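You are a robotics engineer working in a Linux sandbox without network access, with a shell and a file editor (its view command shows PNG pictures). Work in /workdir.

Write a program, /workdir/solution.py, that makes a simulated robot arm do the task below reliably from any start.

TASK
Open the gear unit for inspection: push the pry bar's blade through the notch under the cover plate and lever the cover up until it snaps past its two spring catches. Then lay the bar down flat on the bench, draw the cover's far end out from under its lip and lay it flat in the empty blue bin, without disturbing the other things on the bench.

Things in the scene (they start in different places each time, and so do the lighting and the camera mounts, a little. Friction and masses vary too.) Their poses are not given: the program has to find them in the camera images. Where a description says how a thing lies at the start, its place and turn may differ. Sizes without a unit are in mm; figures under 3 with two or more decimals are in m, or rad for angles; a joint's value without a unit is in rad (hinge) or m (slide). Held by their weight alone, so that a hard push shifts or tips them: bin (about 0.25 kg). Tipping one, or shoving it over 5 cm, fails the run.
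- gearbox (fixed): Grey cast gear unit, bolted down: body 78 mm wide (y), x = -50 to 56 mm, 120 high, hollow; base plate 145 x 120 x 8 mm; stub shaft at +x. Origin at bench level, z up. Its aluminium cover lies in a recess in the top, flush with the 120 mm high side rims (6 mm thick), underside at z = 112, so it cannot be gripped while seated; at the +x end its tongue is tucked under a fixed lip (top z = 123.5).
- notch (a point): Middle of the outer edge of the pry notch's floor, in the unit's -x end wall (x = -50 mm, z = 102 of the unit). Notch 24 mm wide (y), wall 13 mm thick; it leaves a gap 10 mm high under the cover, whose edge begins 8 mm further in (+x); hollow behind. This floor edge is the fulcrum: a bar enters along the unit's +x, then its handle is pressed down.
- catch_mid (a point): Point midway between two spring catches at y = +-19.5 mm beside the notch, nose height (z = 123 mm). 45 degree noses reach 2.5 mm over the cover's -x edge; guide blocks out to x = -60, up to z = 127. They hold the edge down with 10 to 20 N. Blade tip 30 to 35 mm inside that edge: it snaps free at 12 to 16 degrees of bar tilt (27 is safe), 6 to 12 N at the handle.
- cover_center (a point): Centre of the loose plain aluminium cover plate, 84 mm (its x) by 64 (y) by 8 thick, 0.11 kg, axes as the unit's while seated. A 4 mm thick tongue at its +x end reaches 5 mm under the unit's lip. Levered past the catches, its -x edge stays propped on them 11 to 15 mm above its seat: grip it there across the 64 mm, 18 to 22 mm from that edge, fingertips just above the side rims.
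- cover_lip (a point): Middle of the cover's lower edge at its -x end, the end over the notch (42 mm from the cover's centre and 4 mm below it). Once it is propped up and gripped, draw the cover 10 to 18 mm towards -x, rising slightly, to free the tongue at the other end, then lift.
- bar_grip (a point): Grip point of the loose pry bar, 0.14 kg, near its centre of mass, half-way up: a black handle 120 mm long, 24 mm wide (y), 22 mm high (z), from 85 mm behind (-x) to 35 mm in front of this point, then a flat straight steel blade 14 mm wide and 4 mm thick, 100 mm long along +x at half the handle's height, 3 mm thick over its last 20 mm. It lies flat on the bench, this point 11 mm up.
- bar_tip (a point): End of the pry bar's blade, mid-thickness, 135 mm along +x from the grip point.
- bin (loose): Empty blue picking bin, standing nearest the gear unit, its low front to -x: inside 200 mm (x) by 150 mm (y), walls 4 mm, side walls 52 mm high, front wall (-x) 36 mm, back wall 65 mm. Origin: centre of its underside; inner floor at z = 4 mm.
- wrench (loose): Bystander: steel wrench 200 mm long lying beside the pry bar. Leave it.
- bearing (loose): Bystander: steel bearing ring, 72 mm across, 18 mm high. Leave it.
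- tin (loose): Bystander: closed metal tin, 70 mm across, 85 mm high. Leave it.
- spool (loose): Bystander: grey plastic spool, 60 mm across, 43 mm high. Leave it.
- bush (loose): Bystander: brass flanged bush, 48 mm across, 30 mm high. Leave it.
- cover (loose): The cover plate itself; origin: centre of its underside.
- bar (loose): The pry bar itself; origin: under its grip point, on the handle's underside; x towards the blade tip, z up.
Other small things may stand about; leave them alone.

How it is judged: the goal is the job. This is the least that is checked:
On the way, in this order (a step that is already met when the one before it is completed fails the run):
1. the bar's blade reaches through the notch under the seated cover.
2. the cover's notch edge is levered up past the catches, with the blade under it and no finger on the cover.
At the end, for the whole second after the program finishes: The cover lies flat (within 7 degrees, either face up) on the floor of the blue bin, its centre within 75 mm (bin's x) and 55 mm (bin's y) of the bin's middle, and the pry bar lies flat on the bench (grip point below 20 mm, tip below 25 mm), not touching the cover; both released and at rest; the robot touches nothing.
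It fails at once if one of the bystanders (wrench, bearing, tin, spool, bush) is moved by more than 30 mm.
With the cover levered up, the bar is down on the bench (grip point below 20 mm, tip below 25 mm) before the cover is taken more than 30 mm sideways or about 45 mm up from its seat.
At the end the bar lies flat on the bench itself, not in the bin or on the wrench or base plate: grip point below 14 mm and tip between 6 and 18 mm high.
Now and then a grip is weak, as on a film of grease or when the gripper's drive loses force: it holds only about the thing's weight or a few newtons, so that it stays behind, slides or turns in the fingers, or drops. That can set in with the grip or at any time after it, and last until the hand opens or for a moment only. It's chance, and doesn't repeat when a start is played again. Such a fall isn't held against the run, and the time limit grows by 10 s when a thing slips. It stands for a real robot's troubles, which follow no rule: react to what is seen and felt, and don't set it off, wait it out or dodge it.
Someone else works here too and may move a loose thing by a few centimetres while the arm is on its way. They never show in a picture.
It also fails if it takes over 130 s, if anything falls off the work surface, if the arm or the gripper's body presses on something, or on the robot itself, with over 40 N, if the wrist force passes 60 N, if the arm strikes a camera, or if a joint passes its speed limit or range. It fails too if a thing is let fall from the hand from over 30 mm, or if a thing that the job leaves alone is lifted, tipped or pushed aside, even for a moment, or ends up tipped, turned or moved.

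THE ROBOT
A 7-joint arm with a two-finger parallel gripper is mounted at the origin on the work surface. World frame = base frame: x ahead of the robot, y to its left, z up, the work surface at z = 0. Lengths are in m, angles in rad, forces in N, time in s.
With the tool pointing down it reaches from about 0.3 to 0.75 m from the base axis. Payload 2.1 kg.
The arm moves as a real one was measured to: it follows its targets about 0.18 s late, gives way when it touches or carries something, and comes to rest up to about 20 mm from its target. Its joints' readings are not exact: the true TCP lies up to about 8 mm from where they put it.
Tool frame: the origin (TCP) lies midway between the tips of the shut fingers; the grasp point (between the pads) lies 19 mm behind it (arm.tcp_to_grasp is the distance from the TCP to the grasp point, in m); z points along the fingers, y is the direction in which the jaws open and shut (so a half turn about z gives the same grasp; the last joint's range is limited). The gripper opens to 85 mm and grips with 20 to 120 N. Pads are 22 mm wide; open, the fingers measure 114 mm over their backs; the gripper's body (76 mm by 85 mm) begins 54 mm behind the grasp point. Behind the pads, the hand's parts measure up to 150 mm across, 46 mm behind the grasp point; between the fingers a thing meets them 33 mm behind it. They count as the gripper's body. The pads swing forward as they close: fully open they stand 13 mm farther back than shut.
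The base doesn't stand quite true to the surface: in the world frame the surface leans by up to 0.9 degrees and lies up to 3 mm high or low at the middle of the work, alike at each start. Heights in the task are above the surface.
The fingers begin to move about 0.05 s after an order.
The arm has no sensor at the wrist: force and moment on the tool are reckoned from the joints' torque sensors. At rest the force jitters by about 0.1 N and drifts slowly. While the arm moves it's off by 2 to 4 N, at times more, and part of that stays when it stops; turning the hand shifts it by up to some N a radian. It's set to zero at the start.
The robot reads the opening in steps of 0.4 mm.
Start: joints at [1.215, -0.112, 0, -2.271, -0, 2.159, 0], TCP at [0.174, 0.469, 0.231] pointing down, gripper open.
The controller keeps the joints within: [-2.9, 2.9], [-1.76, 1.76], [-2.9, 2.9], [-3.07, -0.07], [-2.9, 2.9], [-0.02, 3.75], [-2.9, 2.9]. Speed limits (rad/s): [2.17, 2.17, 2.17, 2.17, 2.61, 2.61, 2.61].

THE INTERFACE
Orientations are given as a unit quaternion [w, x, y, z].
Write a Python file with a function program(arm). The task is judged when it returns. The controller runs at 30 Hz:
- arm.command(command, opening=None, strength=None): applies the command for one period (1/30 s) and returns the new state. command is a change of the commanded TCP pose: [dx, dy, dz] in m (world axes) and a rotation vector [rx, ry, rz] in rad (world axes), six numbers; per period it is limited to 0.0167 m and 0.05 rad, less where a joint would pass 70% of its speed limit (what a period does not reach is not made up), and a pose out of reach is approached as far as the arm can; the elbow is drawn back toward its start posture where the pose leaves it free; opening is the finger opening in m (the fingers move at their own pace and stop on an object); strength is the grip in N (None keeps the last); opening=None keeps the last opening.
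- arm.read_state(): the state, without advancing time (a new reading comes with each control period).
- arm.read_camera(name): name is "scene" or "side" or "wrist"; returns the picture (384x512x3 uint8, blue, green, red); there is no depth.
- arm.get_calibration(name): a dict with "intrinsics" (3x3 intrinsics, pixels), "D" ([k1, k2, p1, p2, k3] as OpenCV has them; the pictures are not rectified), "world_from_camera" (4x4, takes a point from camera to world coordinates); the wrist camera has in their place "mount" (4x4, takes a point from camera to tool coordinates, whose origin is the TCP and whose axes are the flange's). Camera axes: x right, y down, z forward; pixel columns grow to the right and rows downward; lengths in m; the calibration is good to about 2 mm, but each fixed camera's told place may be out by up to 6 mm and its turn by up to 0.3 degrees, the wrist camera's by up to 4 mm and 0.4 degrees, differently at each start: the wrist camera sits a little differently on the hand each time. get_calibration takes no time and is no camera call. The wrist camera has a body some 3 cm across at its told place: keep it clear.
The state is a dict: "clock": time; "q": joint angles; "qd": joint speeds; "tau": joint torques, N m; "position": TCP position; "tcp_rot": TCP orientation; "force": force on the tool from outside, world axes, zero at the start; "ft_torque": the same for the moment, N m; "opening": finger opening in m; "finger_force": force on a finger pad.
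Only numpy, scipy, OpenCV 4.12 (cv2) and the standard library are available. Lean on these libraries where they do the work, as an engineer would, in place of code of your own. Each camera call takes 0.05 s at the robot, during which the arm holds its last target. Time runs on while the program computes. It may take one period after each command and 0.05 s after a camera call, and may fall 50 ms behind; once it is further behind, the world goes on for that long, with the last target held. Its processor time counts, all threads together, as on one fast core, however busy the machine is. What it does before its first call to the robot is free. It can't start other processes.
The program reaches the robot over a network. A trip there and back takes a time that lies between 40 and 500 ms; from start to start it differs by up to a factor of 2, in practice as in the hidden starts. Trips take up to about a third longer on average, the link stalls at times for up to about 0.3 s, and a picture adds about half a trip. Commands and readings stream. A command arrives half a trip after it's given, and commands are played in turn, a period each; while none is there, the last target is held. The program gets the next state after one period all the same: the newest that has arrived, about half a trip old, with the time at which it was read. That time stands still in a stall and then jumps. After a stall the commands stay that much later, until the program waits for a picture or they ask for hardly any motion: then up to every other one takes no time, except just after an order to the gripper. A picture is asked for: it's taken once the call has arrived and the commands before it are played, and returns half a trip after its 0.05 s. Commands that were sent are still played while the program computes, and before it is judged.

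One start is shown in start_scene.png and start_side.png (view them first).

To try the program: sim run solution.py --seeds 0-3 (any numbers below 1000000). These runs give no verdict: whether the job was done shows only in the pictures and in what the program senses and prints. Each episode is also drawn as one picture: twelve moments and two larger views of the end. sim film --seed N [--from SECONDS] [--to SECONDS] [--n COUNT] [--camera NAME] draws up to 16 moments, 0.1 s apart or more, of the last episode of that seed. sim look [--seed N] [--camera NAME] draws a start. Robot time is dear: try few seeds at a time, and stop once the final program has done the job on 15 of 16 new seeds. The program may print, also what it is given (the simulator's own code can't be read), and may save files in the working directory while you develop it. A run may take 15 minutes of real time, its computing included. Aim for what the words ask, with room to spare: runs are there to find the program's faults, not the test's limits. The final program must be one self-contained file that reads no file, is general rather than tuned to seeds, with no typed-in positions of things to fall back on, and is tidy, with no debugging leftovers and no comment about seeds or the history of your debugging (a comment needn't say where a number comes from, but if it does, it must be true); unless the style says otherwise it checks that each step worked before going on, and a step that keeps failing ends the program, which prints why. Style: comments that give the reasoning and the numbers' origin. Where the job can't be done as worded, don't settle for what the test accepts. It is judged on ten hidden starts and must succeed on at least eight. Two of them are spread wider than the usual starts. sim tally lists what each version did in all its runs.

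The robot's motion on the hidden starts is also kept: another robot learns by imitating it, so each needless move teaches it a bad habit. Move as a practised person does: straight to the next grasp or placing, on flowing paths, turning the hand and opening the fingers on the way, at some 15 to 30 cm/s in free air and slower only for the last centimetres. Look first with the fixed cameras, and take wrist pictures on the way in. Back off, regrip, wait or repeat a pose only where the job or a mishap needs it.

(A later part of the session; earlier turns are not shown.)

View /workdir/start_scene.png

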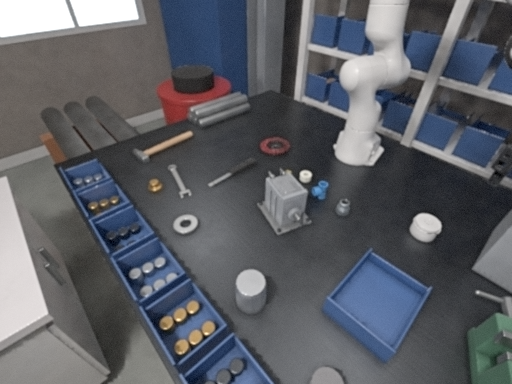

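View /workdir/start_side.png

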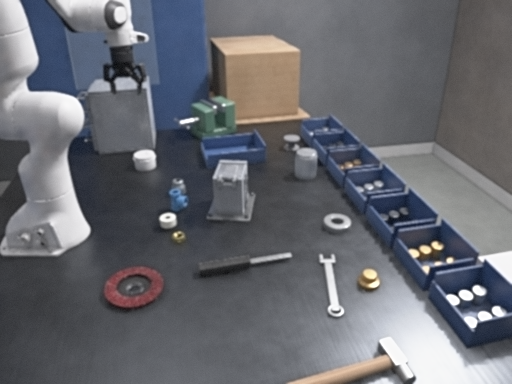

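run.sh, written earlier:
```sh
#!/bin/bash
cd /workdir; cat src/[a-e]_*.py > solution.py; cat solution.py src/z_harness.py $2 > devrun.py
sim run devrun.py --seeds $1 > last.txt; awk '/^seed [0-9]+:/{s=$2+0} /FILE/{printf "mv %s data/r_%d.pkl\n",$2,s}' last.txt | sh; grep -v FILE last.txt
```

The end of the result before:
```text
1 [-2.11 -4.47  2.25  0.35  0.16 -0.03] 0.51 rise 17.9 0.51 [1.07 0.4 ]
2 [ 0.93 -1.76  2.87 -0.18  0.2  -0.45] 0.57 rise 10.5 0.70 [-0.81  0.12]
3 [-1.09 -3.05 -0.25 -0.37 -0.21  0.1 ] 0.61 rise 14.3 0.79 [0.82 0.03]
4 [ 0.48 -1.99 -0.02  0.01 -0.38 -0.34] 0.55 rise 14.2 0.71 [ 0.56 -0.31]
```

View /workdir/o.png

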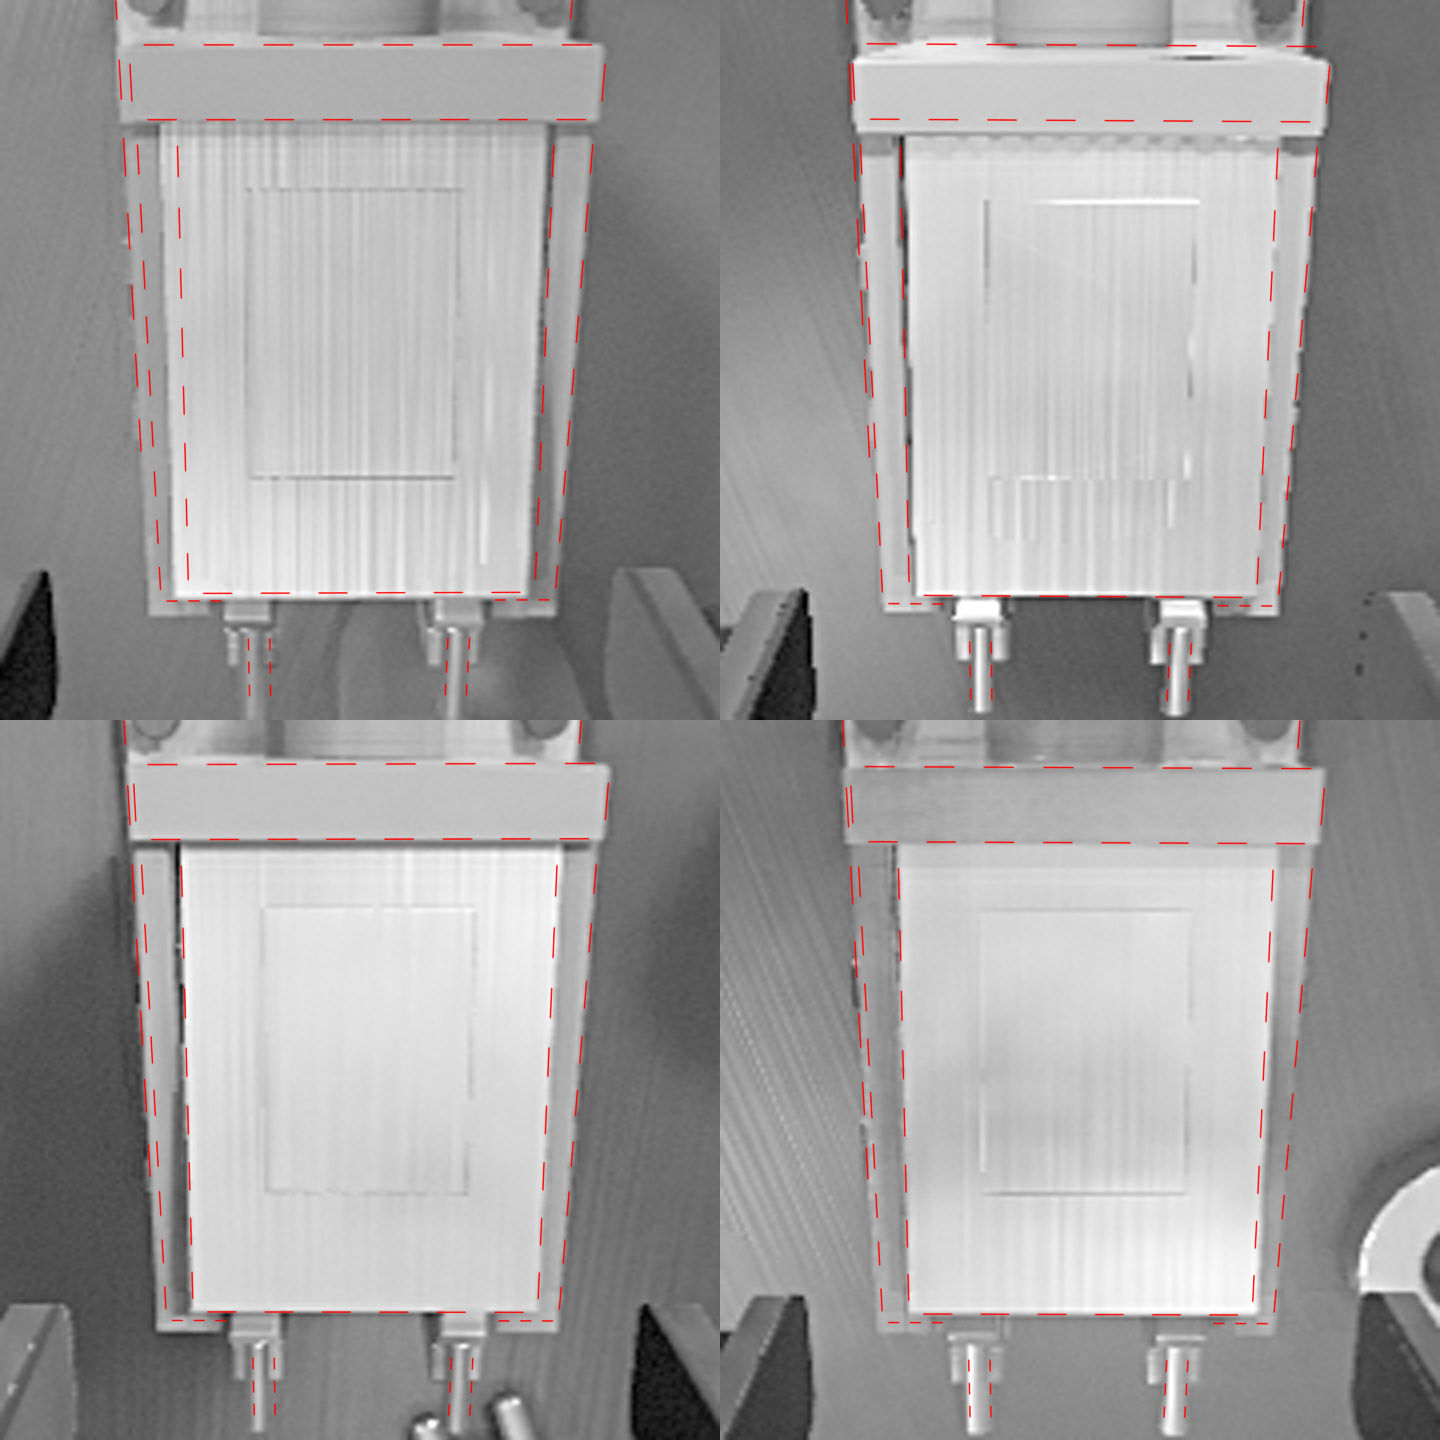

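```bash
cd /workdir; ls; wc -l src/*; cat run.sh; cat src/a_head.py src/b_vision.py src/c_find.py
```

```bash
cd /workdir; cat src/d_robot.py
```

```bash
cd /workdir; head -c 28000 src/e_job.py
```

```bash
cd /workdir; tail -c +28001 src/e_job.py; cat src/z_harness.py; cat t6.py dev.py
```

```text
data
dev.py
devrun.py
ed.py
exp1.py
exp2.py
grab.py
id2.py
id3.py
id4.py
id5.py
ident.py
kin.py
last.txt
m_scene.png
m_side.png
m_wrist.png
mont.py
o.png
o1
o2.png
ov.py
pics
pl.py
plot.py
rect.py
run.sh
solution.py
src
start_scene.png
start_side.png
t1.py
t2.py
t3.py
t4.py
t5.py
t6.py
t7.py
v.py
vr.py
z.py
z2.py
   85 src/a_head.py
  264 src/b_vision.py
  253 src/c_find.py
  277 src/d_robot.py
  526 src/e_job.py
   47 src/z_harness.py
 1452 total
#!/bin/bash
cd /workdir; cat src/[a-e]_*.py > solution.py; cat solution.py src/z_harness.py $2 > devrun.py
sim run devrun.py --seeds $1 > last.txt; awk '/^seed [0-9]+:/{s=$2+0} /FILE/{printf "mv %s data/r_%d.pkl\n",$2,s}' last.txt | sh; grep -v FILE last.txt
from collections import deque
from functools import reduce

import cv2
import numpy as np
from scipy.interpolate import BSpline
from scipy.spatial.transform import Rotation

cv2.setNumThreads(1)  # all threads are charged to the robot's clock, so more gain nothing

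MM = 1e-3
DEG = np.pi / 180
DT = 1 / 30


class Failure(Exception):
    """A step that cannot be made to work; its text is printed as the reason for stopping."""


class Slipped(Exception):
    """The thing in the hand has left it, or has shifted so that the grip must be renewed."""


# ---------------------------------------------------------------- poses (4x4 matrices)

def pose(p=(0, 0, 0), rotvec=(0, 0, 0)):
    T = np.eye(4)
    T[:3, :3] = cv2.Rodrigues(np.array(rotvec, float))[0]
    T[:3, 3] = p
    return T


def shift(x=0.0, y=0.0, z=0.0):
    return pose((x, y, z))


def pitch(angle):
    """Turn about y that raises the +x end."""
    return pose(rotvec=(0, -angle, 0))


def turn(angle):
    return pose(rotvec=(0, 0, angle))


def inv(T):
    out = np.eye(4)
    out[:3, :3] = T[:3, :3].T
    out[:3, 3] = -T[:3, :3].T @ T[:3, 3]
    return out


def apply(T, points):
    return np.asarray(points, float) @ T[:3, :3].T + T[:3, 3]


def difference(A, B):
    """Shift and rotation vector, in world axes, that take pose B to pose A."""
    return np.r_[A[:3, 3] - B[:3, 3], Rotation.from_matrix(A[:3, :3] @ B[:3, :3].T).as_rotvec()]


def moved(T, delta):
    """Pose T after a shift and a rotation about its own origin, both in world axes."""
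    out = pose(T[:3, 3] + delta[:3], delta[3:])
    out[:3, :3] = out[:3, :3] @ T[:3, :3]
    return out


def heading(T):
    return np.arctan2(T[1, 0], T[0, 0])


def elevation(T):
    """Angle by which the x axis points up."""
    return np.arcsin(T[2, 0])


def wrap(angle):
    return (angle + np.pi) % (2 * np.pi) - np.pi


def level(T):
    """The same place and heading, without tilt."""
    return shift(*T[:3, 3]) @ turn(heading(T))


# ---------------------------------------------------------------- shapes

def cut(edges, piece):
    """Edges, each (start, end), in pieces of about this length. Each piece is one measurement."""
    pieces = []
    for a, b in edges:
        points = np.linspace(a, b, max(1, round(np.linalg.norm(np.subtract(a, b)) / piece)) + 1)
        pieces += zip(points[:-1], points[1:])
    return pieces


class Shape:
    """Edge pieces to look for in pictures, and the boxes that may hide them (all given in mm).

    `contrasts` are groups of (brighter point, darker point); a group counts as its weakest pair.
    `blurred` are half-widths so narrow that blur falsifies them: a fit takes no distance from them."""

    def __init__(self, pieces, boxes=(), contrasts=(), blurred=()):
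        self.ends = np.array(pieces) * MM
        self.middles = self.ends.mean(1)
        self.boxes = np.reshape(boxes, (-1, 2, 3)) * MM
        self.contrasts = [np.array(group) * MM for group in contrasts]
        self.blurred = np.array(blurred) * MM

    def visible(self, eye):
        """Which edge pieces are seen from this point of the shape's frame (slab test of each ray)."""
        ray = (eye - self.middles)[:, None] + 1e-12
        inset = 0.2 * MM  # so that a box does not hide its own near edges
        t0 = (self.boxes[:, 0] + inset - self.middles[:, None]) / ray
        t1 = (self.boxes[:, 1] - inset - self.middles[:, None]) / ray
        enter, leave = np.minimum(t0, t1).max(2), np.maximum(t0, t1).min(2)
        return ~((enter < leave) & (leave > 0)).any(1)


def rectangle(x0, x1, half_width, z):
    corners = [(x0, -half_width, z), (x1, -half_width, z), (x1, half_width, z), (x0, half_width, z)]
    return list(zip(corners, corners[1:] + corners[:1]))


def mirrored(*edges):
    """These edges and their mirror images in y."""
    return list(edges) + [tuple((x, -y, z) for x, y, z in edge) for edge in edges]


# Sizes are the task's. Where it gives none (base plate's place, lip, catch rods, stub shaft,
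# chamfer, fingers), they were measured in wrist pictures.
BODY = [((-50, -39, 0), (56, 39, 120))]
RIMS = mirrored(((-50, 39, 120), (42, 39, 120)), ((44, 39, 123.5), (56, 39, 123.5)), ((56, 0, 123.5), (56, 39, 123.5)))
RIM_ENDS = mirrored(((-50, 26, 120), (-50, 39, 120)))
CORNERS = mirrored(((-50, 39, 12), (-50, 39, 120)), ((56, 39, 12), (56, 39, 120)))
BASE_PLATE = rectangle(-72.5, 72.5, 60, 8)
RODS = mirrored(((-54, 17.4, 125), (-70, 17.4, 125)), ((-54, 21.6, 125), (-70, 21.6, 125)))
SHAFT = mirrored(((66, 6.4, 66.4), (90, 6.4, 66.4)), ((66, 6.4, 53.6), (90, 6.4, 53.6)))
# From afar; the rods and the shaft are what tells the unit's two ends apart.
UNIT = Shape(cut(RIMS + RIM_ENDS + CORNERS + BASE_PLATE, 12), BODY)
UNIT_ENDS = Shape(cut(RODS + SHAFT, 6), BODY)
# From close by, with most of the pieces round the notch; without the cover, and with it seated.
HOUSING_PIECES = (cut(RIMS, 10) + cut(RIM_ENDS + mirrored(((-49, 33, 120), (-43, 33, 120))), 3) + cut(RODS, 6)
                  + cut(CORNERS, 25) + cut(BASE_PLATE, 20))
HOUSING = Shape(HOUSING_PIECES, BODY)
CLOSED_UNIT = Shape(HOUSING_PIECES + cut(mirrored(
    ((-41, 32, 120), (41, 32, 120)), ((-42, 25, 120), (-42, 32, 120)), ((-42, 8, 120), (-42, 14, 120))), 7), BODY)
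# From above, the propped cover's edge lies close to the rims' ends; fitted together, neither is taken
# for the other. It rests 12 mm up, measured in wrist pictures.
PROPPED_UNIT = Shape(cut(RIMS + mirrored(((44, 0, 123.5), (44, 39, 123.5))), 10) + cut(RIM_ENDS, 4) + cut(RODS, 6)
                     + cut(BASE_PLATE, 20) + cut(mirrored(((-41, 32, 132), (42, 32, 121)), ((-41, 0, 132), (-41, 32, 132))), 10),
                     BODY)
# Both edges of the cover's end face, so that the one is not taken for the other.
COVER = Shape(cut(rectangle(-42, 42, 32, 8) + [((-42, -32, 0), (-42, 32, 0))], 8)
              + cut(mirrored(((-42, 32, 0), (-42, 32, 8))), 4), [((-42, -32, 0), (42, 32, 8))])
# The cover away from the unit: a bright plate and its tongue.
PLATE = Shape(cut(rectangle(-42, 42, 32, 8) + [((50, -29, 4), (50, 29, 4))], 12), contrasts=[
    [((x * 34, y * 24, 8), (x * 34, y * 42, 8)), ((x * 34, y * 24, 8), (x * 60, y * 24, 8))]
    for x in (-1, 1) for y in (-1, 1)])

# The bar's few cross edges alone fix its place lengthwise, so they are cut finely.
SHOULDER = cut([((35, -10, 20), (35, 10, 20)), ((33, -9, 22), (33, 9, 22))], 6)  # both edges of its chamfer
BLADE_PIECES = SHOULDER + cut(mirrored(((38, 7, 13), (135, 7, 13))), 12) + cut([((135, -6, 12.5), (135, 6, 12.5))], 3)
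HANDLE = [((-85, -12, 0), (33, 12, 22))]
BAR = Shape(
    BLADE_PIECES + cut(mirrored(((-85, 12, 22), (35, 12, 22)), ((-85, 12, 0), (35, 12, 0))), 12)
    + cut([((-85, -10, 22), (-85, 10, 22))], 5), HANDLE,
    # The handle can match the bench, but the blade is a bright strip with two ends.
    [[((x, 0, 13), (x, y, 13)) for y in (-18, 18)] for x in (55, 85, 115)]
    + [[((46, 0, 13), (x, y, 13)) for x, y in ((22, 0), (15, -9), (15, 9), (0, 0))],
       [((70, 0, 13), (x, 0, 13)) for x in (-20, -45, -70)],
       [((125, 0, 13), (x, y, 13)) for x, y in ((148, 0), (146, -14), (146, 14))]], blurred=(7, 12))
# What the wrist camera sees of a held bar, and of one whose tip is under the cover.
SHOULDER_CONTRAST = [[((42, 0, 13), (28, 0, 22))]]
BLADE = Shape(BLADE_PIECES, HANDLE, SHOULDER_CONTRAST, blurred=(7,))
STUB = Shape(SHOULDER + cut(mirrored(((38, 7, 13), (80, 7, 13))), 10), HANDLE, SHOULDER_CONTRAST, blurred=(7,))

BIN = Shape(cut(mirrored(((-104, 79, 52), (104, 79, 52))) + rectangle(-104, 104, 79, 0)
                + [((-104, -79, 36), (-104, 79, 36)), ((104, -79, 65), (104, 79, 65))], 20),
            [((-104, -79, 0), (104, 79, 36))])
TIN_RADIUS, TIN_HEIGHT = 35 * MM, 85 * MM
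TIN_RIM = [(35 * np.cos(a), 35 * np.sin(a), 85) for a in np.linspace(0, 2 * np.pi, 19)]
TIN = Shape(list(zip(TIN_RIM, TIN_RIM[1:])))
TIN_SIDES = Shape(cut(mirrored(((0, 35, 5), (0, 35, 80))), 12))  # as seen along x
# The fully open fingers in the tool frame: pads 22 mm wide, tips 13 mm behind the TCP.
FINGERS = Shape(cut(mirrored(
    ((-10.5, 43, -13.3), (11.5, 43.2, -13.3)), ((11.5, 43.3, -13.3), (11.5, 43.1, -38)),
    ((-10.5, 43.5, -13.3), (-10.5, 50, -13.3)), ((-10.5, 50, -13.3), (-10.5, 49.8, -48)),
    ((-10.5, 44.5, -48.6), (-10.5, 49.7, -48.6)), ((-6.5, 56.7, -24), (-6.5, 56.6, -42)),
    ((-6.5, 60.3, -53.2), (-6.5, 67.2, -55))), 7))


# ---------------------------------------------------------------- pictures

class View:
    """An undistorted picture and the pose of the camera that took it."""

    def __init__(self, picture, calibration, camera):
        self.K = calibration["intrinsics"]
        self.camera = camera
        self.eye = camera[:3, 3]
        bgr = cv2.undistort(picture, self.K, calibration["D"]).astype(np.float32)
        # Log brightness and two log colour ratios: steps in them do not depend on how
        # strong the light is. Colour is noisier, so it is blurred more.
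        self.grey = cv2.transform(bgr, np.full((1, 3), 1 / 3))
        b, g, r = cv2.split(cv2.log(cv2.GaussianBlur(bgr, (0, 0), 0.9) + 25))
        self.image = cv2.merge([cv2.log(self.grey + 25), 1.5 * (b - r), g - 0.5 * (b + r)])

    def project(self, points):
        p = apply(inv(self.camera), points) @ self.K.T
        return p[..., :2] / np.maximum(p[..., 2:], 1e-3)

    def inside(self, uv, margin=4):
        return ((uv > margin) & (uv < np.array(self.grey.shape[::-1]) - 1 - margin)).all(-1)

    def sample(self, uv, image=None):
        uv = np.float32(uv)
        out = cv2.remap(self.image if image is None else image, uv.reshape(len(uv), -1, 2), None,
                        cv2.INTER_LINEAR, borderMode=cv2.BORDER_REPLICATE)
        return out.reshape(*uv.shape[:-1], -1)

    def from_above(self, frame, cell, size):
        """The picture laid onto the xy plane of a frame, in square cells from its origin."""
        H = self.K @ (inv(self.camera) @ frame)[:3, [0, 1, 3]] @ np.diag([cell, cell, 1])
        return cv2.warpPerspective(self.image, H, size, flags=cv2.INTER_LINEAR | cv2.WARP_INVERSE_MAP,
                                   borderMode=cv2.BORDER_REPLICATE)


def search(views, shape, frame, reach, yaws, cell, count=1, slack=0.0, channels=slice(None)):
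    """Best poses of a shape standing on the frame's xy plane, within `reach` (x, y) of its origin.

    Each horizontal edge piece votes with the oriented contrast of the picture laid onto its
    height. Views may disagree by `slack`, for their calibration errors."""
    along = shape.ends[:, 1] - shape.ends[:, 0]
    flat = np.abs(along[:, 2]) < 1e-6
    heights = np.round(shape.middles[:, 2] / (4 * MM)) * 4 * MM
    pad = int(np.linalg.norm(shape.middles[:, :2], axis=1).max() / cell + 20 * MM / cell) + 1
    nx, ny = (2 * int(r / cell) + 1 for r in reach)
    corner = -cell * np.array([nx // 2, ny // 2])
    total = np.zeros((len(yaws), ny, nx), np.float32)
    bins = 24
    for view in views:
        gradients, contrast = {}, {}
        for z in set(heights[flat]):
            plane = frame @ shift(*(corner - pad * cell), shape.middles[heights == z, 2].mean())
            top = view.from_above(plane, cell, (nx + 2 * pad, ny + 2 * pad))[..., channels]
            gx, gy = (np.atleast_3d(cv2.Sobel(top, -1, *d, scale=1 / 4)) for d in ((1, 0), (0, 1)))
            xx, xy, yy = (np.einsum("ijk,ijk->ij", a, b) for a, b in ((gx, gx), (gx, gy), (gy, gy)))
            # Saturating, so that a faint edge counts nearly as much as a glaring one.
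            scale = xx + yy + 0.12 ** 2
            gradients[z] = (yy - xx) / scale, -2 * xy / scale
        if shape.contrasts:
            plane = frame @ shift(*(corner - pad * cell), shape.contrasts[0][0, 0, 2])
            grey = view.from_above(plane, cell, (nx + 2 * pad, ny + 2 * pad))[..., 0].copy()
        for k, yaw in enumerate(yaws):
            R = turn(yaw)
            seen = flat & shape.visible(apply(inv(frame @ R), view.eye))
            offsets = np.rint(apply(R, shape.middles[seen])[:, :2] / cell).astype(int) + pad
            angles = np.rint((np.arctan2(along[seen, 1], along[seen, 0]) + yaw) * bins / np.pi)
            votes = np.zeros((ny, nx), np.float32)
            for (i, j), z, a in zip(offsets, heights[seen], angles % bins):
                if (z, a) not in contrast:
                    c, s = gradients[z]
                    double = 2 * np.pi * a / bins
                    contrast[z, a] = cv2.addWeighted(c, np.cos(double), s, np.sin(double), 0)
                votes += contrast[z, a][j:j + ny, i:i + nx]
            votes /= max(seen.sum(), 1)
            for group in shape.contrasts:
                cells = np.rint(apply(R, group)[..., :2] / cell).astype(int) + pad
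                steps = [grey[j:j + ny, i:i + nx] - grey[v:v + ny, u:u + nx] for (i, j), (u, v) in cells]
                votes += np.clip(reduce(np.minimum, steps), -0.1, 0.25) * (2.5 / len(shape.contrasts))
            width = 2 * round(slack / cell) + 1
            total[k] += 0.8 * cv2.dilate(votes, np.ones((width, width))) + 0.2 * votes
    found = []
    near = max(2, int(12 * MM / cell))
    for _ in range(count):
        k, j, i = np.unravel_index(total.argmax(), total.shape)
        found.append(frame @ shift(*(corner + cell * np.array([i, j]))) @ turn(yaws[k]))
        alike = np.abs(wrap(yaws - yaws[k])) < 20 * DEG
        total[alike, max(j - near, 0):j + near + 1, max(i - near, 0):i + near + 1] = -1
    return found


def measure_edges(view, shape, T, span):
    """Look across each visible edge piece, `span` pixels either way, for its edge in the picture.

    Returns the pieces' middles, their normals in the picture, the offsets found and weights."""
    ends = view.project(apply(T, shape.ends))
    length = np.linalg.norm(ends[:, 1] - ends[:, 0], axis=1)
    use = shape.visible(apply(inv(T), view.eye)) & view.inside(ends).all(1) & (length > 1)
    if not use.any():
        return np.zeros((0, 3)), np.zeros((0, 2)), np.zeros(0), np.zeros(0)
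    a, b = ends[use, 0], ends[use, 1]
    normal = (b - a)[:, ::-1] * [1, -1] / length[use, None]
    steps = np.arange(-span - 1, span + 1.1, 0.5)
    line = a[:, None] + np.linspace(0.1, 0.9, 7)[:, None] * (b - a)[:, None]
    uv = line[:, :, None] + steps[:, None] * normal[:, None, None]
< truncated lines 351-353 >
...  # An edge lies where plain brightness is steepest; the logarithm would pull it to the dark side.
    grey = np.exp(profile[..., 0])
    slope = strength * (grey[:, 2:] + grey[:, :-2])
    left, middle, right = slope[:, :-2], slope[:, 1:-1], slope[:, 2:]
    quality = strength[:, 1:-1] / (strength[:, 1:-1] + 0.06)
    merit = quality * ((middle > left) & (middle >= right)) * np.exp(-(steps[2:-2] / span) ** 2)
    best = np.arange(len(a)), merit.argmax(1)
    fine = 0.25 * (left - right)[best] / np.minimum((left - 2 * middle + right)[best], -1e-6)
    weight = quality[best] * (merit[best] > 0)
    return shape.middles[use], normal, steps[2:-2][best[1]] + np.clip(fine, -0.25, 0.25), weight


def fit(views, shape, T, spread, spans=(4, 3, 2, 2)):
    """Refine a pose on the edges, by robust Gauss-Newton steps. Returns it and a score of 0 to 1.

    `spread` is how far the first guess may be out, along (mm) and about (degrees) its own axes."""
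    start = T
    spread = np.maximum(spread, 1e-4) * np.repeat([MM, DEG], 3)
    score = 0.0
    for span in spans:
        rows, offsets, weights = [], [], []
        for view in views:
            points, normal, offset, weight = measure_edges(view, shape, T, span)
            to_camera = inv(view.camera) @ T
            p = apply(to_camera, points)
            # How each piece moves across itself in the picture when its point moves.
            g = np.c_[normal, -(normal * p[:, :2]).sum(1) / p[:, 2]] * view.K[0, 0] / p[:, 2:]
            g = g @ to_camera[:3, :3]
            sides = np.isclose(np.abs(points[:, 1:2]), shape.blurred) * np.sign(points[:, 1:2]) * g[:, 1:2]
            rows.append(np.c_[g * spread[:3], np.cross(points, g) * spread[3:], sides * MM])
            offsets.append(offset)
            weights.append(weight)
        A, offset, weight = np.vstack(rows), np.concatenate(offsets), np.concatenate(weights)
        if len(offset) < 6:
            return start, 0.0
        x = np.zeros(A.shape[1])
        so_far = np.r_[difference(inv(start) @ T, np.eye(4)) / spread, x[6:]]
        for tolerance in (span, 0.5 * span, 0.3 * span):
            # Neighbouring pieces share their errors, so each is trusted to only about a pixel.
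            w = weight ** 2 / (1 + ((offset - A @ x) / tolerance) ** 2) ** 2
            x = np.linalg.solve(A.T @ (w[:, None] * A) + np.eye(len(x)), A.T @ (w * offset) - so_far)
        T = T @ pose(*np.split(x[:6] * spread, 2))
        score = np.mean(weight / (1 + (offset - A @ x) ** 2))
    return T, score


# All of the bench that the hand can reach.
BENCH, BENCH_REACH = shift(0.52), (0.30, 0.56)
ALL_ROUND = np.arange(0, 360, 5) * DEG

# ---------------------------------------------------------------- finding things

def box_points(x, y, z):
    """Points every 8 mm or so through a box given by its ranges in mm."""
    axes = [np.unique(np.linspace(a, b, int((b - a) / 8) + 2)) for a, b in (x, y, z)]
    return np.stack(np.meshgrid(*axes), -1).reshape(-1, 3) * MM


def fit_each(views, shape, T):
    """Mean of a fit per view of a thing that stands upright; the views' errors differ by some mm."""
    fits = [fit([view], shape, T, (5, 5, 0, 0, 0, 3), (3, 2, 1.5)) for view in views]
    scores = np.array([score for _, score in fits]) + 1e-6
    step = np.average([difference(F, T) for F, _ in fits], axis=0, weights=scores)
    return moved(T, step), scores.mean(), [F for F, _ in fits]


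def likeness(view, shape, T):
    """-1 to 1: how well the shape's light and dark spots show, in colourless grey."""
    values = []
    for group in shape.contrasts:
        uv = view.project(apply(T, group))
        if view.inside(uv).all():
            seen = view.sample(uv)
            coloured = np.abs(seen[:, 0, 1]).max() > 0.45
            values.append(-1.0 if coloured else np.tanh((seen[:, 0, 0] - seen[:, 1, 0]).min() / 0.2))
    return np.mean(values) if values else 0.0


def handle_warmth(view, T):
    """-1 to 1: the handle is a browner black than the bench on both sides of it."""
    strips = [[(x, y, 14) for x in np.linspace(-75, 25, 15)] for y in (0, -32, 32)]
    blue = np.median(view.sample(view.project(apply(T, np.array(strips) * MM)))[..., 1], axis=1)
    return np.tanh((blue[1:].min() - blue[0]) / 0.08)


def bar_score(view, T):
    return fit([view], BAR, T, [0] * 6, (1.5,))[1] + 0.4 * likeness(view, BAR, T) + 0.2 * handle_warmth(view, T)


def find_bar(views, frame, reach, yaws, cell, clutter=None):
    """The bar lying on the frame's plane, and its score. Things known as `clutter` are not it."""
    found = []
    anywhere = np.ptp(yaws) > np.pi
    for rough in search(views, BAR, frame, reach, yaws, cell, 6 if anywhere else 3, cell):
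        # The blade alone does not tell on which side of it (at x = 85 mm) the handle is.
        for guess in [rough] + [rough @ shift(170 * MM) @ turn(np.pi)] * int(anywhere):
            each = []
            for view in views:
                T = search([view], BAR, guess, (14 * MM, 12 * MM), np.arange(-4.5, 5, 1.5) * DEG, cell / 2)[0]
                each.append(fit([view], BAR, T, (3, 3, 0, 0, 0, 2), (2, 1.5))[0])
            T = moved(each[0], difference(each[-1], each[0]) / 2)
            score = np.mean([bar_score(*pair) for pair in zip(views, each)])
            if clutter is not None:
                blade = apply(T, box_points((40, 130), (0, 0), (11, 11)))[:, :2]
                score -= 0.3 * (np.percentile(clutter.room(blade), 80) < 7 * MM)
            found.append((T, score))
    return max(found, key=lambda f: f[1])


def find_gearbox(views):
    found = []
    for T in search(views, UNIT, BENCH, BENCH_REACH, np.arange(0, 360, 7.5) * DEG, 4 * MM, 3, 4 * MM):
        for guess in (T, T @ shift(6 * MM) @ turn(np.pi)):  # the body's middle is at x = 3 mm
            guess, score, each = fit_each(views, UNIT, guess)
            ends = np.concatenate([measure_edges(v, UNIT_ENDS, F, 1.5)[3] for v, F in zip(views, each)] + [[0]])
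            found.append((guess, score, ends.mean()))
    return max(found, key=lambda f: f[1] + 0.5 * f[2])[:2]


def find_bin(views, frame, reach, cell):
    """By its colour edges alone. Of all the bins only the empty one has this size."""
    yaws = np.arange(0, 360, 6) * DEG
    guesses = search(views, BIN, frame, reach, yaws, cell, 4, cell, channels=slice(1, 2))
    return max((fit_each(views, BIN, T)[:2] for T in guesses), key=lambda f: f[1])


def find_tin(views):
    """Place (x, y) of the tin, the one bystander tall enough to stand in the lever's way."""
    found = []
    for T in search(views, TIN, BENCH, BENCH_REACH, np.zeros(1), 4 * MM, 12, 4 * MM):
        T, _, each = fit_each(views, TIN, T)
        scores = []
        for view, F in zip(views, each):
            # A ring lying flat mimics the lid in one view; it lacks the upright sides, though.
            ray = F[:3, 3] - view.eye
            F = F @ turn(np.arctan2(ray[1], ray[0]))
            scores.append(np.mean([fit([view], s, F, [0] * 6, (1.5,))[1] for s in (TIN, TIN_SIDES)]))
        found.append((T[:2, 3], (np.mean(scores) + min(scores)) / 2))
    return max(found, key=lambda f: f[1])[0]


def correct_mount(picture, calibration):
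    """The told wrist camera mount is out by up to 4 mm; the open fingers in its picture show how."""
    view = View(picture, calibration, calibration["mount"])
    starts = np.stack(np.meshgrid(*[(-2.2 * MM, 0, 2.2 * MM)] * 3), -1).reshape(-1, 3)
    T, _ = max((fit([view], FINGERS, shift(*s), (3, 3, 3, 0, 0, 0), (3, 2, 2)) for s in starts), key=lambda f: f[1])
    return inv(T) @ calibration["mount"]


def best_fit(view, shape, guesses, spread, spans=(3, 2, 1.5)):
    fits = [fit([view], shape, T, spread, spans) for T in guesses]
    return max(((T, score + 0.4 * likeness(view, shape, T)) for T, score in fits), key=lambda f: f[1])


def nearer_and_farther(view, T, centre):
    """A pose slid along the line of sight: the told height may be out by about a centimetre."""
    ray = apply(T, centre) - view.eye
    return [shift(*(ray / np.linalg.norm(ray) * d * MM)) @ T for d in (-9, -4.5, 0, 4.5, 9)]


def see_bar(view, expected):
    """The bar on the bench from close by; it may have been moved since it was last seen."""
    T, _ = find_bar([view], expected, (0.07, 0.07), np.arange(-40, 41, 4) * DEG, 3 * MM)
    T, _ = best_fit(view, BAR, nearer_and_farther(view, T, (0.03, 0, 0)), (3, 3, 4, 0, 0.3, 2))
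    return T, bar_score(view, T)


def see_in_hand(view, shape, expected, pivot, slides, turns, enough):
    """A thing between the pads, where it can only slide (mm) and turn (degrees) about the jaws' axis.

    It counts as unmoved if it scores `enough` where it is expected."""
    steady = best_fit(view, shape, [expected], (2, 1.5, 1, 0.3, 0.4, 1))
    if steady[1] > enough:
        return steady
    guesses = [expected @ shift(*pivot) @ pitch(a * DEG) @ shift(*-np.array(pivot)) @ shift(x * MM)
               for x in slides for a in turns]
    slipped = best_fit(view, shape, guesses, (4, 1.5, 2, 0.3, 3, 1), (5, 3, 1.5))
    return slipped if slipped[1] > steady[1] + 0.05 else steady  # a slip must explain it clearly better


def see_held_bar(view, expected, along, enough):
    return see_in_hand(view, BLADE, expected, (along, 0, 15 * MM), range(-18, 19, 6), range(-12, 13, 4), enough)


def see_held_cover(view, expected, along):
    return see_in_hand(view, COVER, expected, (along, 0, 5 * MM), range(-6, 19, 6), range(14, -81, -7), 0.6)


def bar_at_notch(gearbox, skew, depth, height=0.0, tilt=0.0):
    """The bar with its tip `depth` past the fulcrum and its blade `height` above it.

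    A skewed bar turns about a point 4 mm inside the notch, and `depth` is its leading corner's."""
    length = (depth - 4 * MM) / np.cos(skew) - 7 * MM * abs(np.tan(skew))
    return (gearbox @ shift(-50 * MM, 0, 102 * MM) @ pitch(tilt) @ shift(4 * MM) @ turn(skew)
            @ shift(length - 135 * MM, 0, height - 9 * MM))


def depth_of(bar, gearbox):
    return apply(inv(gearbox) @ bar, (135 * MM, 0, 11 * MM))[0] + 50 * MM


def hanging_bars(gearbox, skew, rise):
    """Poses of a bar that rests on the fulcrum with its tip against the cover's underside."""
    poses = []
    for depth in np.arange(18, 70, 3) * MM:
        gap = 7 * MM + rise * (1 - (depth - 8 * MM) / COVER_HINGE)  # 10 mm, less the blade's 3
        poses.append(bar_at_notch(gearbox, skew, depth, tilt=np.arcsin(min(gap / depth, 0.55))))
    return poses


def see_bar_in_notch(view, gearbox, skew, rise):
    return best_fit(view, STUB, hanging_bars(gearbox, skew, rise), (2, 2, 1, 0, 1, 3), (4, 3, 1.5))


def see_housing(view, shape, expected, reach):
    # Starting upright each time keeps the weakly seen tilt from adding up over several looks.
    T = search([view], shape, level(expected), (reach, reach), np.arange(-4.5, 5, 1.5) * DEG, 1.2 * MM)[0]
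    return best_fit(view, shape, nearer_and_farther(view, T, (-0.05, 0, 0.12)), (3, 3, 4, 0.6, 0.6, 2), (3, 2, 1.5, 1.5))


COVER_HINGE = 92 * MM  # from the notch edge to the end of the tongue, measured in wrist pictures


def cover_on(gearbox, rise):
    """Pose of the cover with its notch edge raised, hinging on the end of its tongue."""
    hinge = COVER_HINGE - 42 * MM
    return gearbox @ shift(hinge, 0, 112 * MM) @ pitch(-np.arcsin(rise / COVER_HINGE)) @ shift(-hinge)


def see_cover(view, gearbox, slides=(0,)):
    """The cover on the unit, at any rise and drawn out by any of `slides` (mm)."""
    guesses = [cover_on(gearbox, r * MM) @ shift(-s * MM) for r in range(0, 25, 2) for s in slides]
    return best_fit(view, COVER, guesses, (1.5, 1, 0.7, 0.5, 1, 1))


def rise_of(cover, gearbox):
    """Height of the cover's notch edge above its seat."""
    return apply(inv(gearbox) @ cover, (-42 * MM, 0, 0))[2] - 112 * MM


def tilt_of(T):
    return np.arccos(min(T[2, 2], 1.0))


def see_loose_cover(view, plane, reach):
    """The cover lying on a plane, or leaning on something there."""
    T = search([view], PLATE, plane, reach, ALL_ROUND, 2.5 * MM)[0]
    flat = best_fit(view, PLATE, [T, T @ turn(np.pi)], (4, 4, 2.5, 1, 1, 3), (5, 3, 2, 1.5))
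    if flat[1] > 0.9:
        return flat
    # Raised at one side, it is nearer the camera as well.
    ray = (view.eye - T[:3, 3]) / (view.eye[2] - T[2, 3])
    leaning = [shift(*ray * 40 * MM * np.sin(angle)) @ T @ turn(side) @ pitch(angle) @ turn(-side)
               for side in np.arange(0, 360, 45) * DEG for angle in np.array([12, 24, 36]) * DEG]
    leaning = best_fit(view, PLATE, leaning, (6, 6, 8, 8, 8, 5), (8, 5, 3, 2, 1.5))
    return leaning if leaning[1] > flat[1] + 0.08 else flat


def find_cover(views, first_views):
    """A dropped cover, on the bench or in the bin: a bright plate where there was none at the start."""
    found = []
    inside = box_points((-30, 30), (-20, 20), (8, 8))
    for T in search(views, PLATE, BENCH, BENCH_REACH, np.arange(0, 180, 7.5) * DEG, 4 * MM, 12, 4 * MM):
        T, score, each = fit_each(views, PLATE, T)
        for view, first, F in zip(views, first_views, each):
            uv = view.project(apply(F, inside))
            brighter = np.median(view.sample(uv)[:, 0] - first.sample(uv)[:, 0])
            score += 0.2 * likeness(view, PLATE, F) + 0.2 * np.tanh(brighter / 0.2)
        found.append((T, score))
    return max(found, key=lambda f: f[1])


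def see_bin(view, expected):
    T = search([view], BIN, expected, (0.07, 0.07), np.arange(-20, 21, 2.5) * DEG, 3 * MM, channels=slice(1, 2))[0]
    return fit([view], BIN, T, (5, 5, 4, 0, 0, 3), (5, 4, 3, 2))


class Clutter:
    """Distance from any place on the bench to the nearest outline in either fixed view."""

    CELL = 4 * MM

    def __init__(self, views, bar):
        self.corner = BENCH[:2, 3] - BENCH_REACH
        size = tuple(int(2 * r / self.CELL) for r in BENCH_REACH)
        taken = np.ones(size[::-1], bool)
        taken[1:-1, 1:-1] = False
        for view in views:
            top = cv2.GaussianBlur(view.from_above(shift(*self.corner, 5 * MM), self.CELL, size), (0, 0), 0.8)
            slope = np.sqrt(sum(cv2.Sobel(top, -1, *d, scale=1 / 8) ** 2 for d in ((1, 0), (0, 1))).sum(2))
            outline = np.uint8(slope > 0.045)  # glare and the bench's grain stay below this
            # The bar will be gone from where it lies: wipe its image, with its shadow.
            box = apply(bar, [(x * MM, y * MM, z * MM) for x in (-93, 141) for y in (-20, 20) for z in (0, 22)])
            flat = view.eye + (box - view.eye) * (view.eye[2] - 5 * MM) / (view.eye[2] - box[:, 2:])
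            cv2.fillConvexPoly(outline, cv2.convexHull(np.int32((flat[:, :2] - self.corner) / self.CELL + 0.5)), 0)
            taken |= outline > 0
        self.distance = cv2.distanceTransform(np.uint8(~taken), cv2.DIST_L2, 5) * self.CELL

    def room(self, xy):
        cells = np.clip(np.rint((xy - self.corner) / self.CELL).astype(int), 0, np.array(self.distance.shape[::-1]) - 1)
        return self.distance[cells[..., 1], cells[..., 0]]
```

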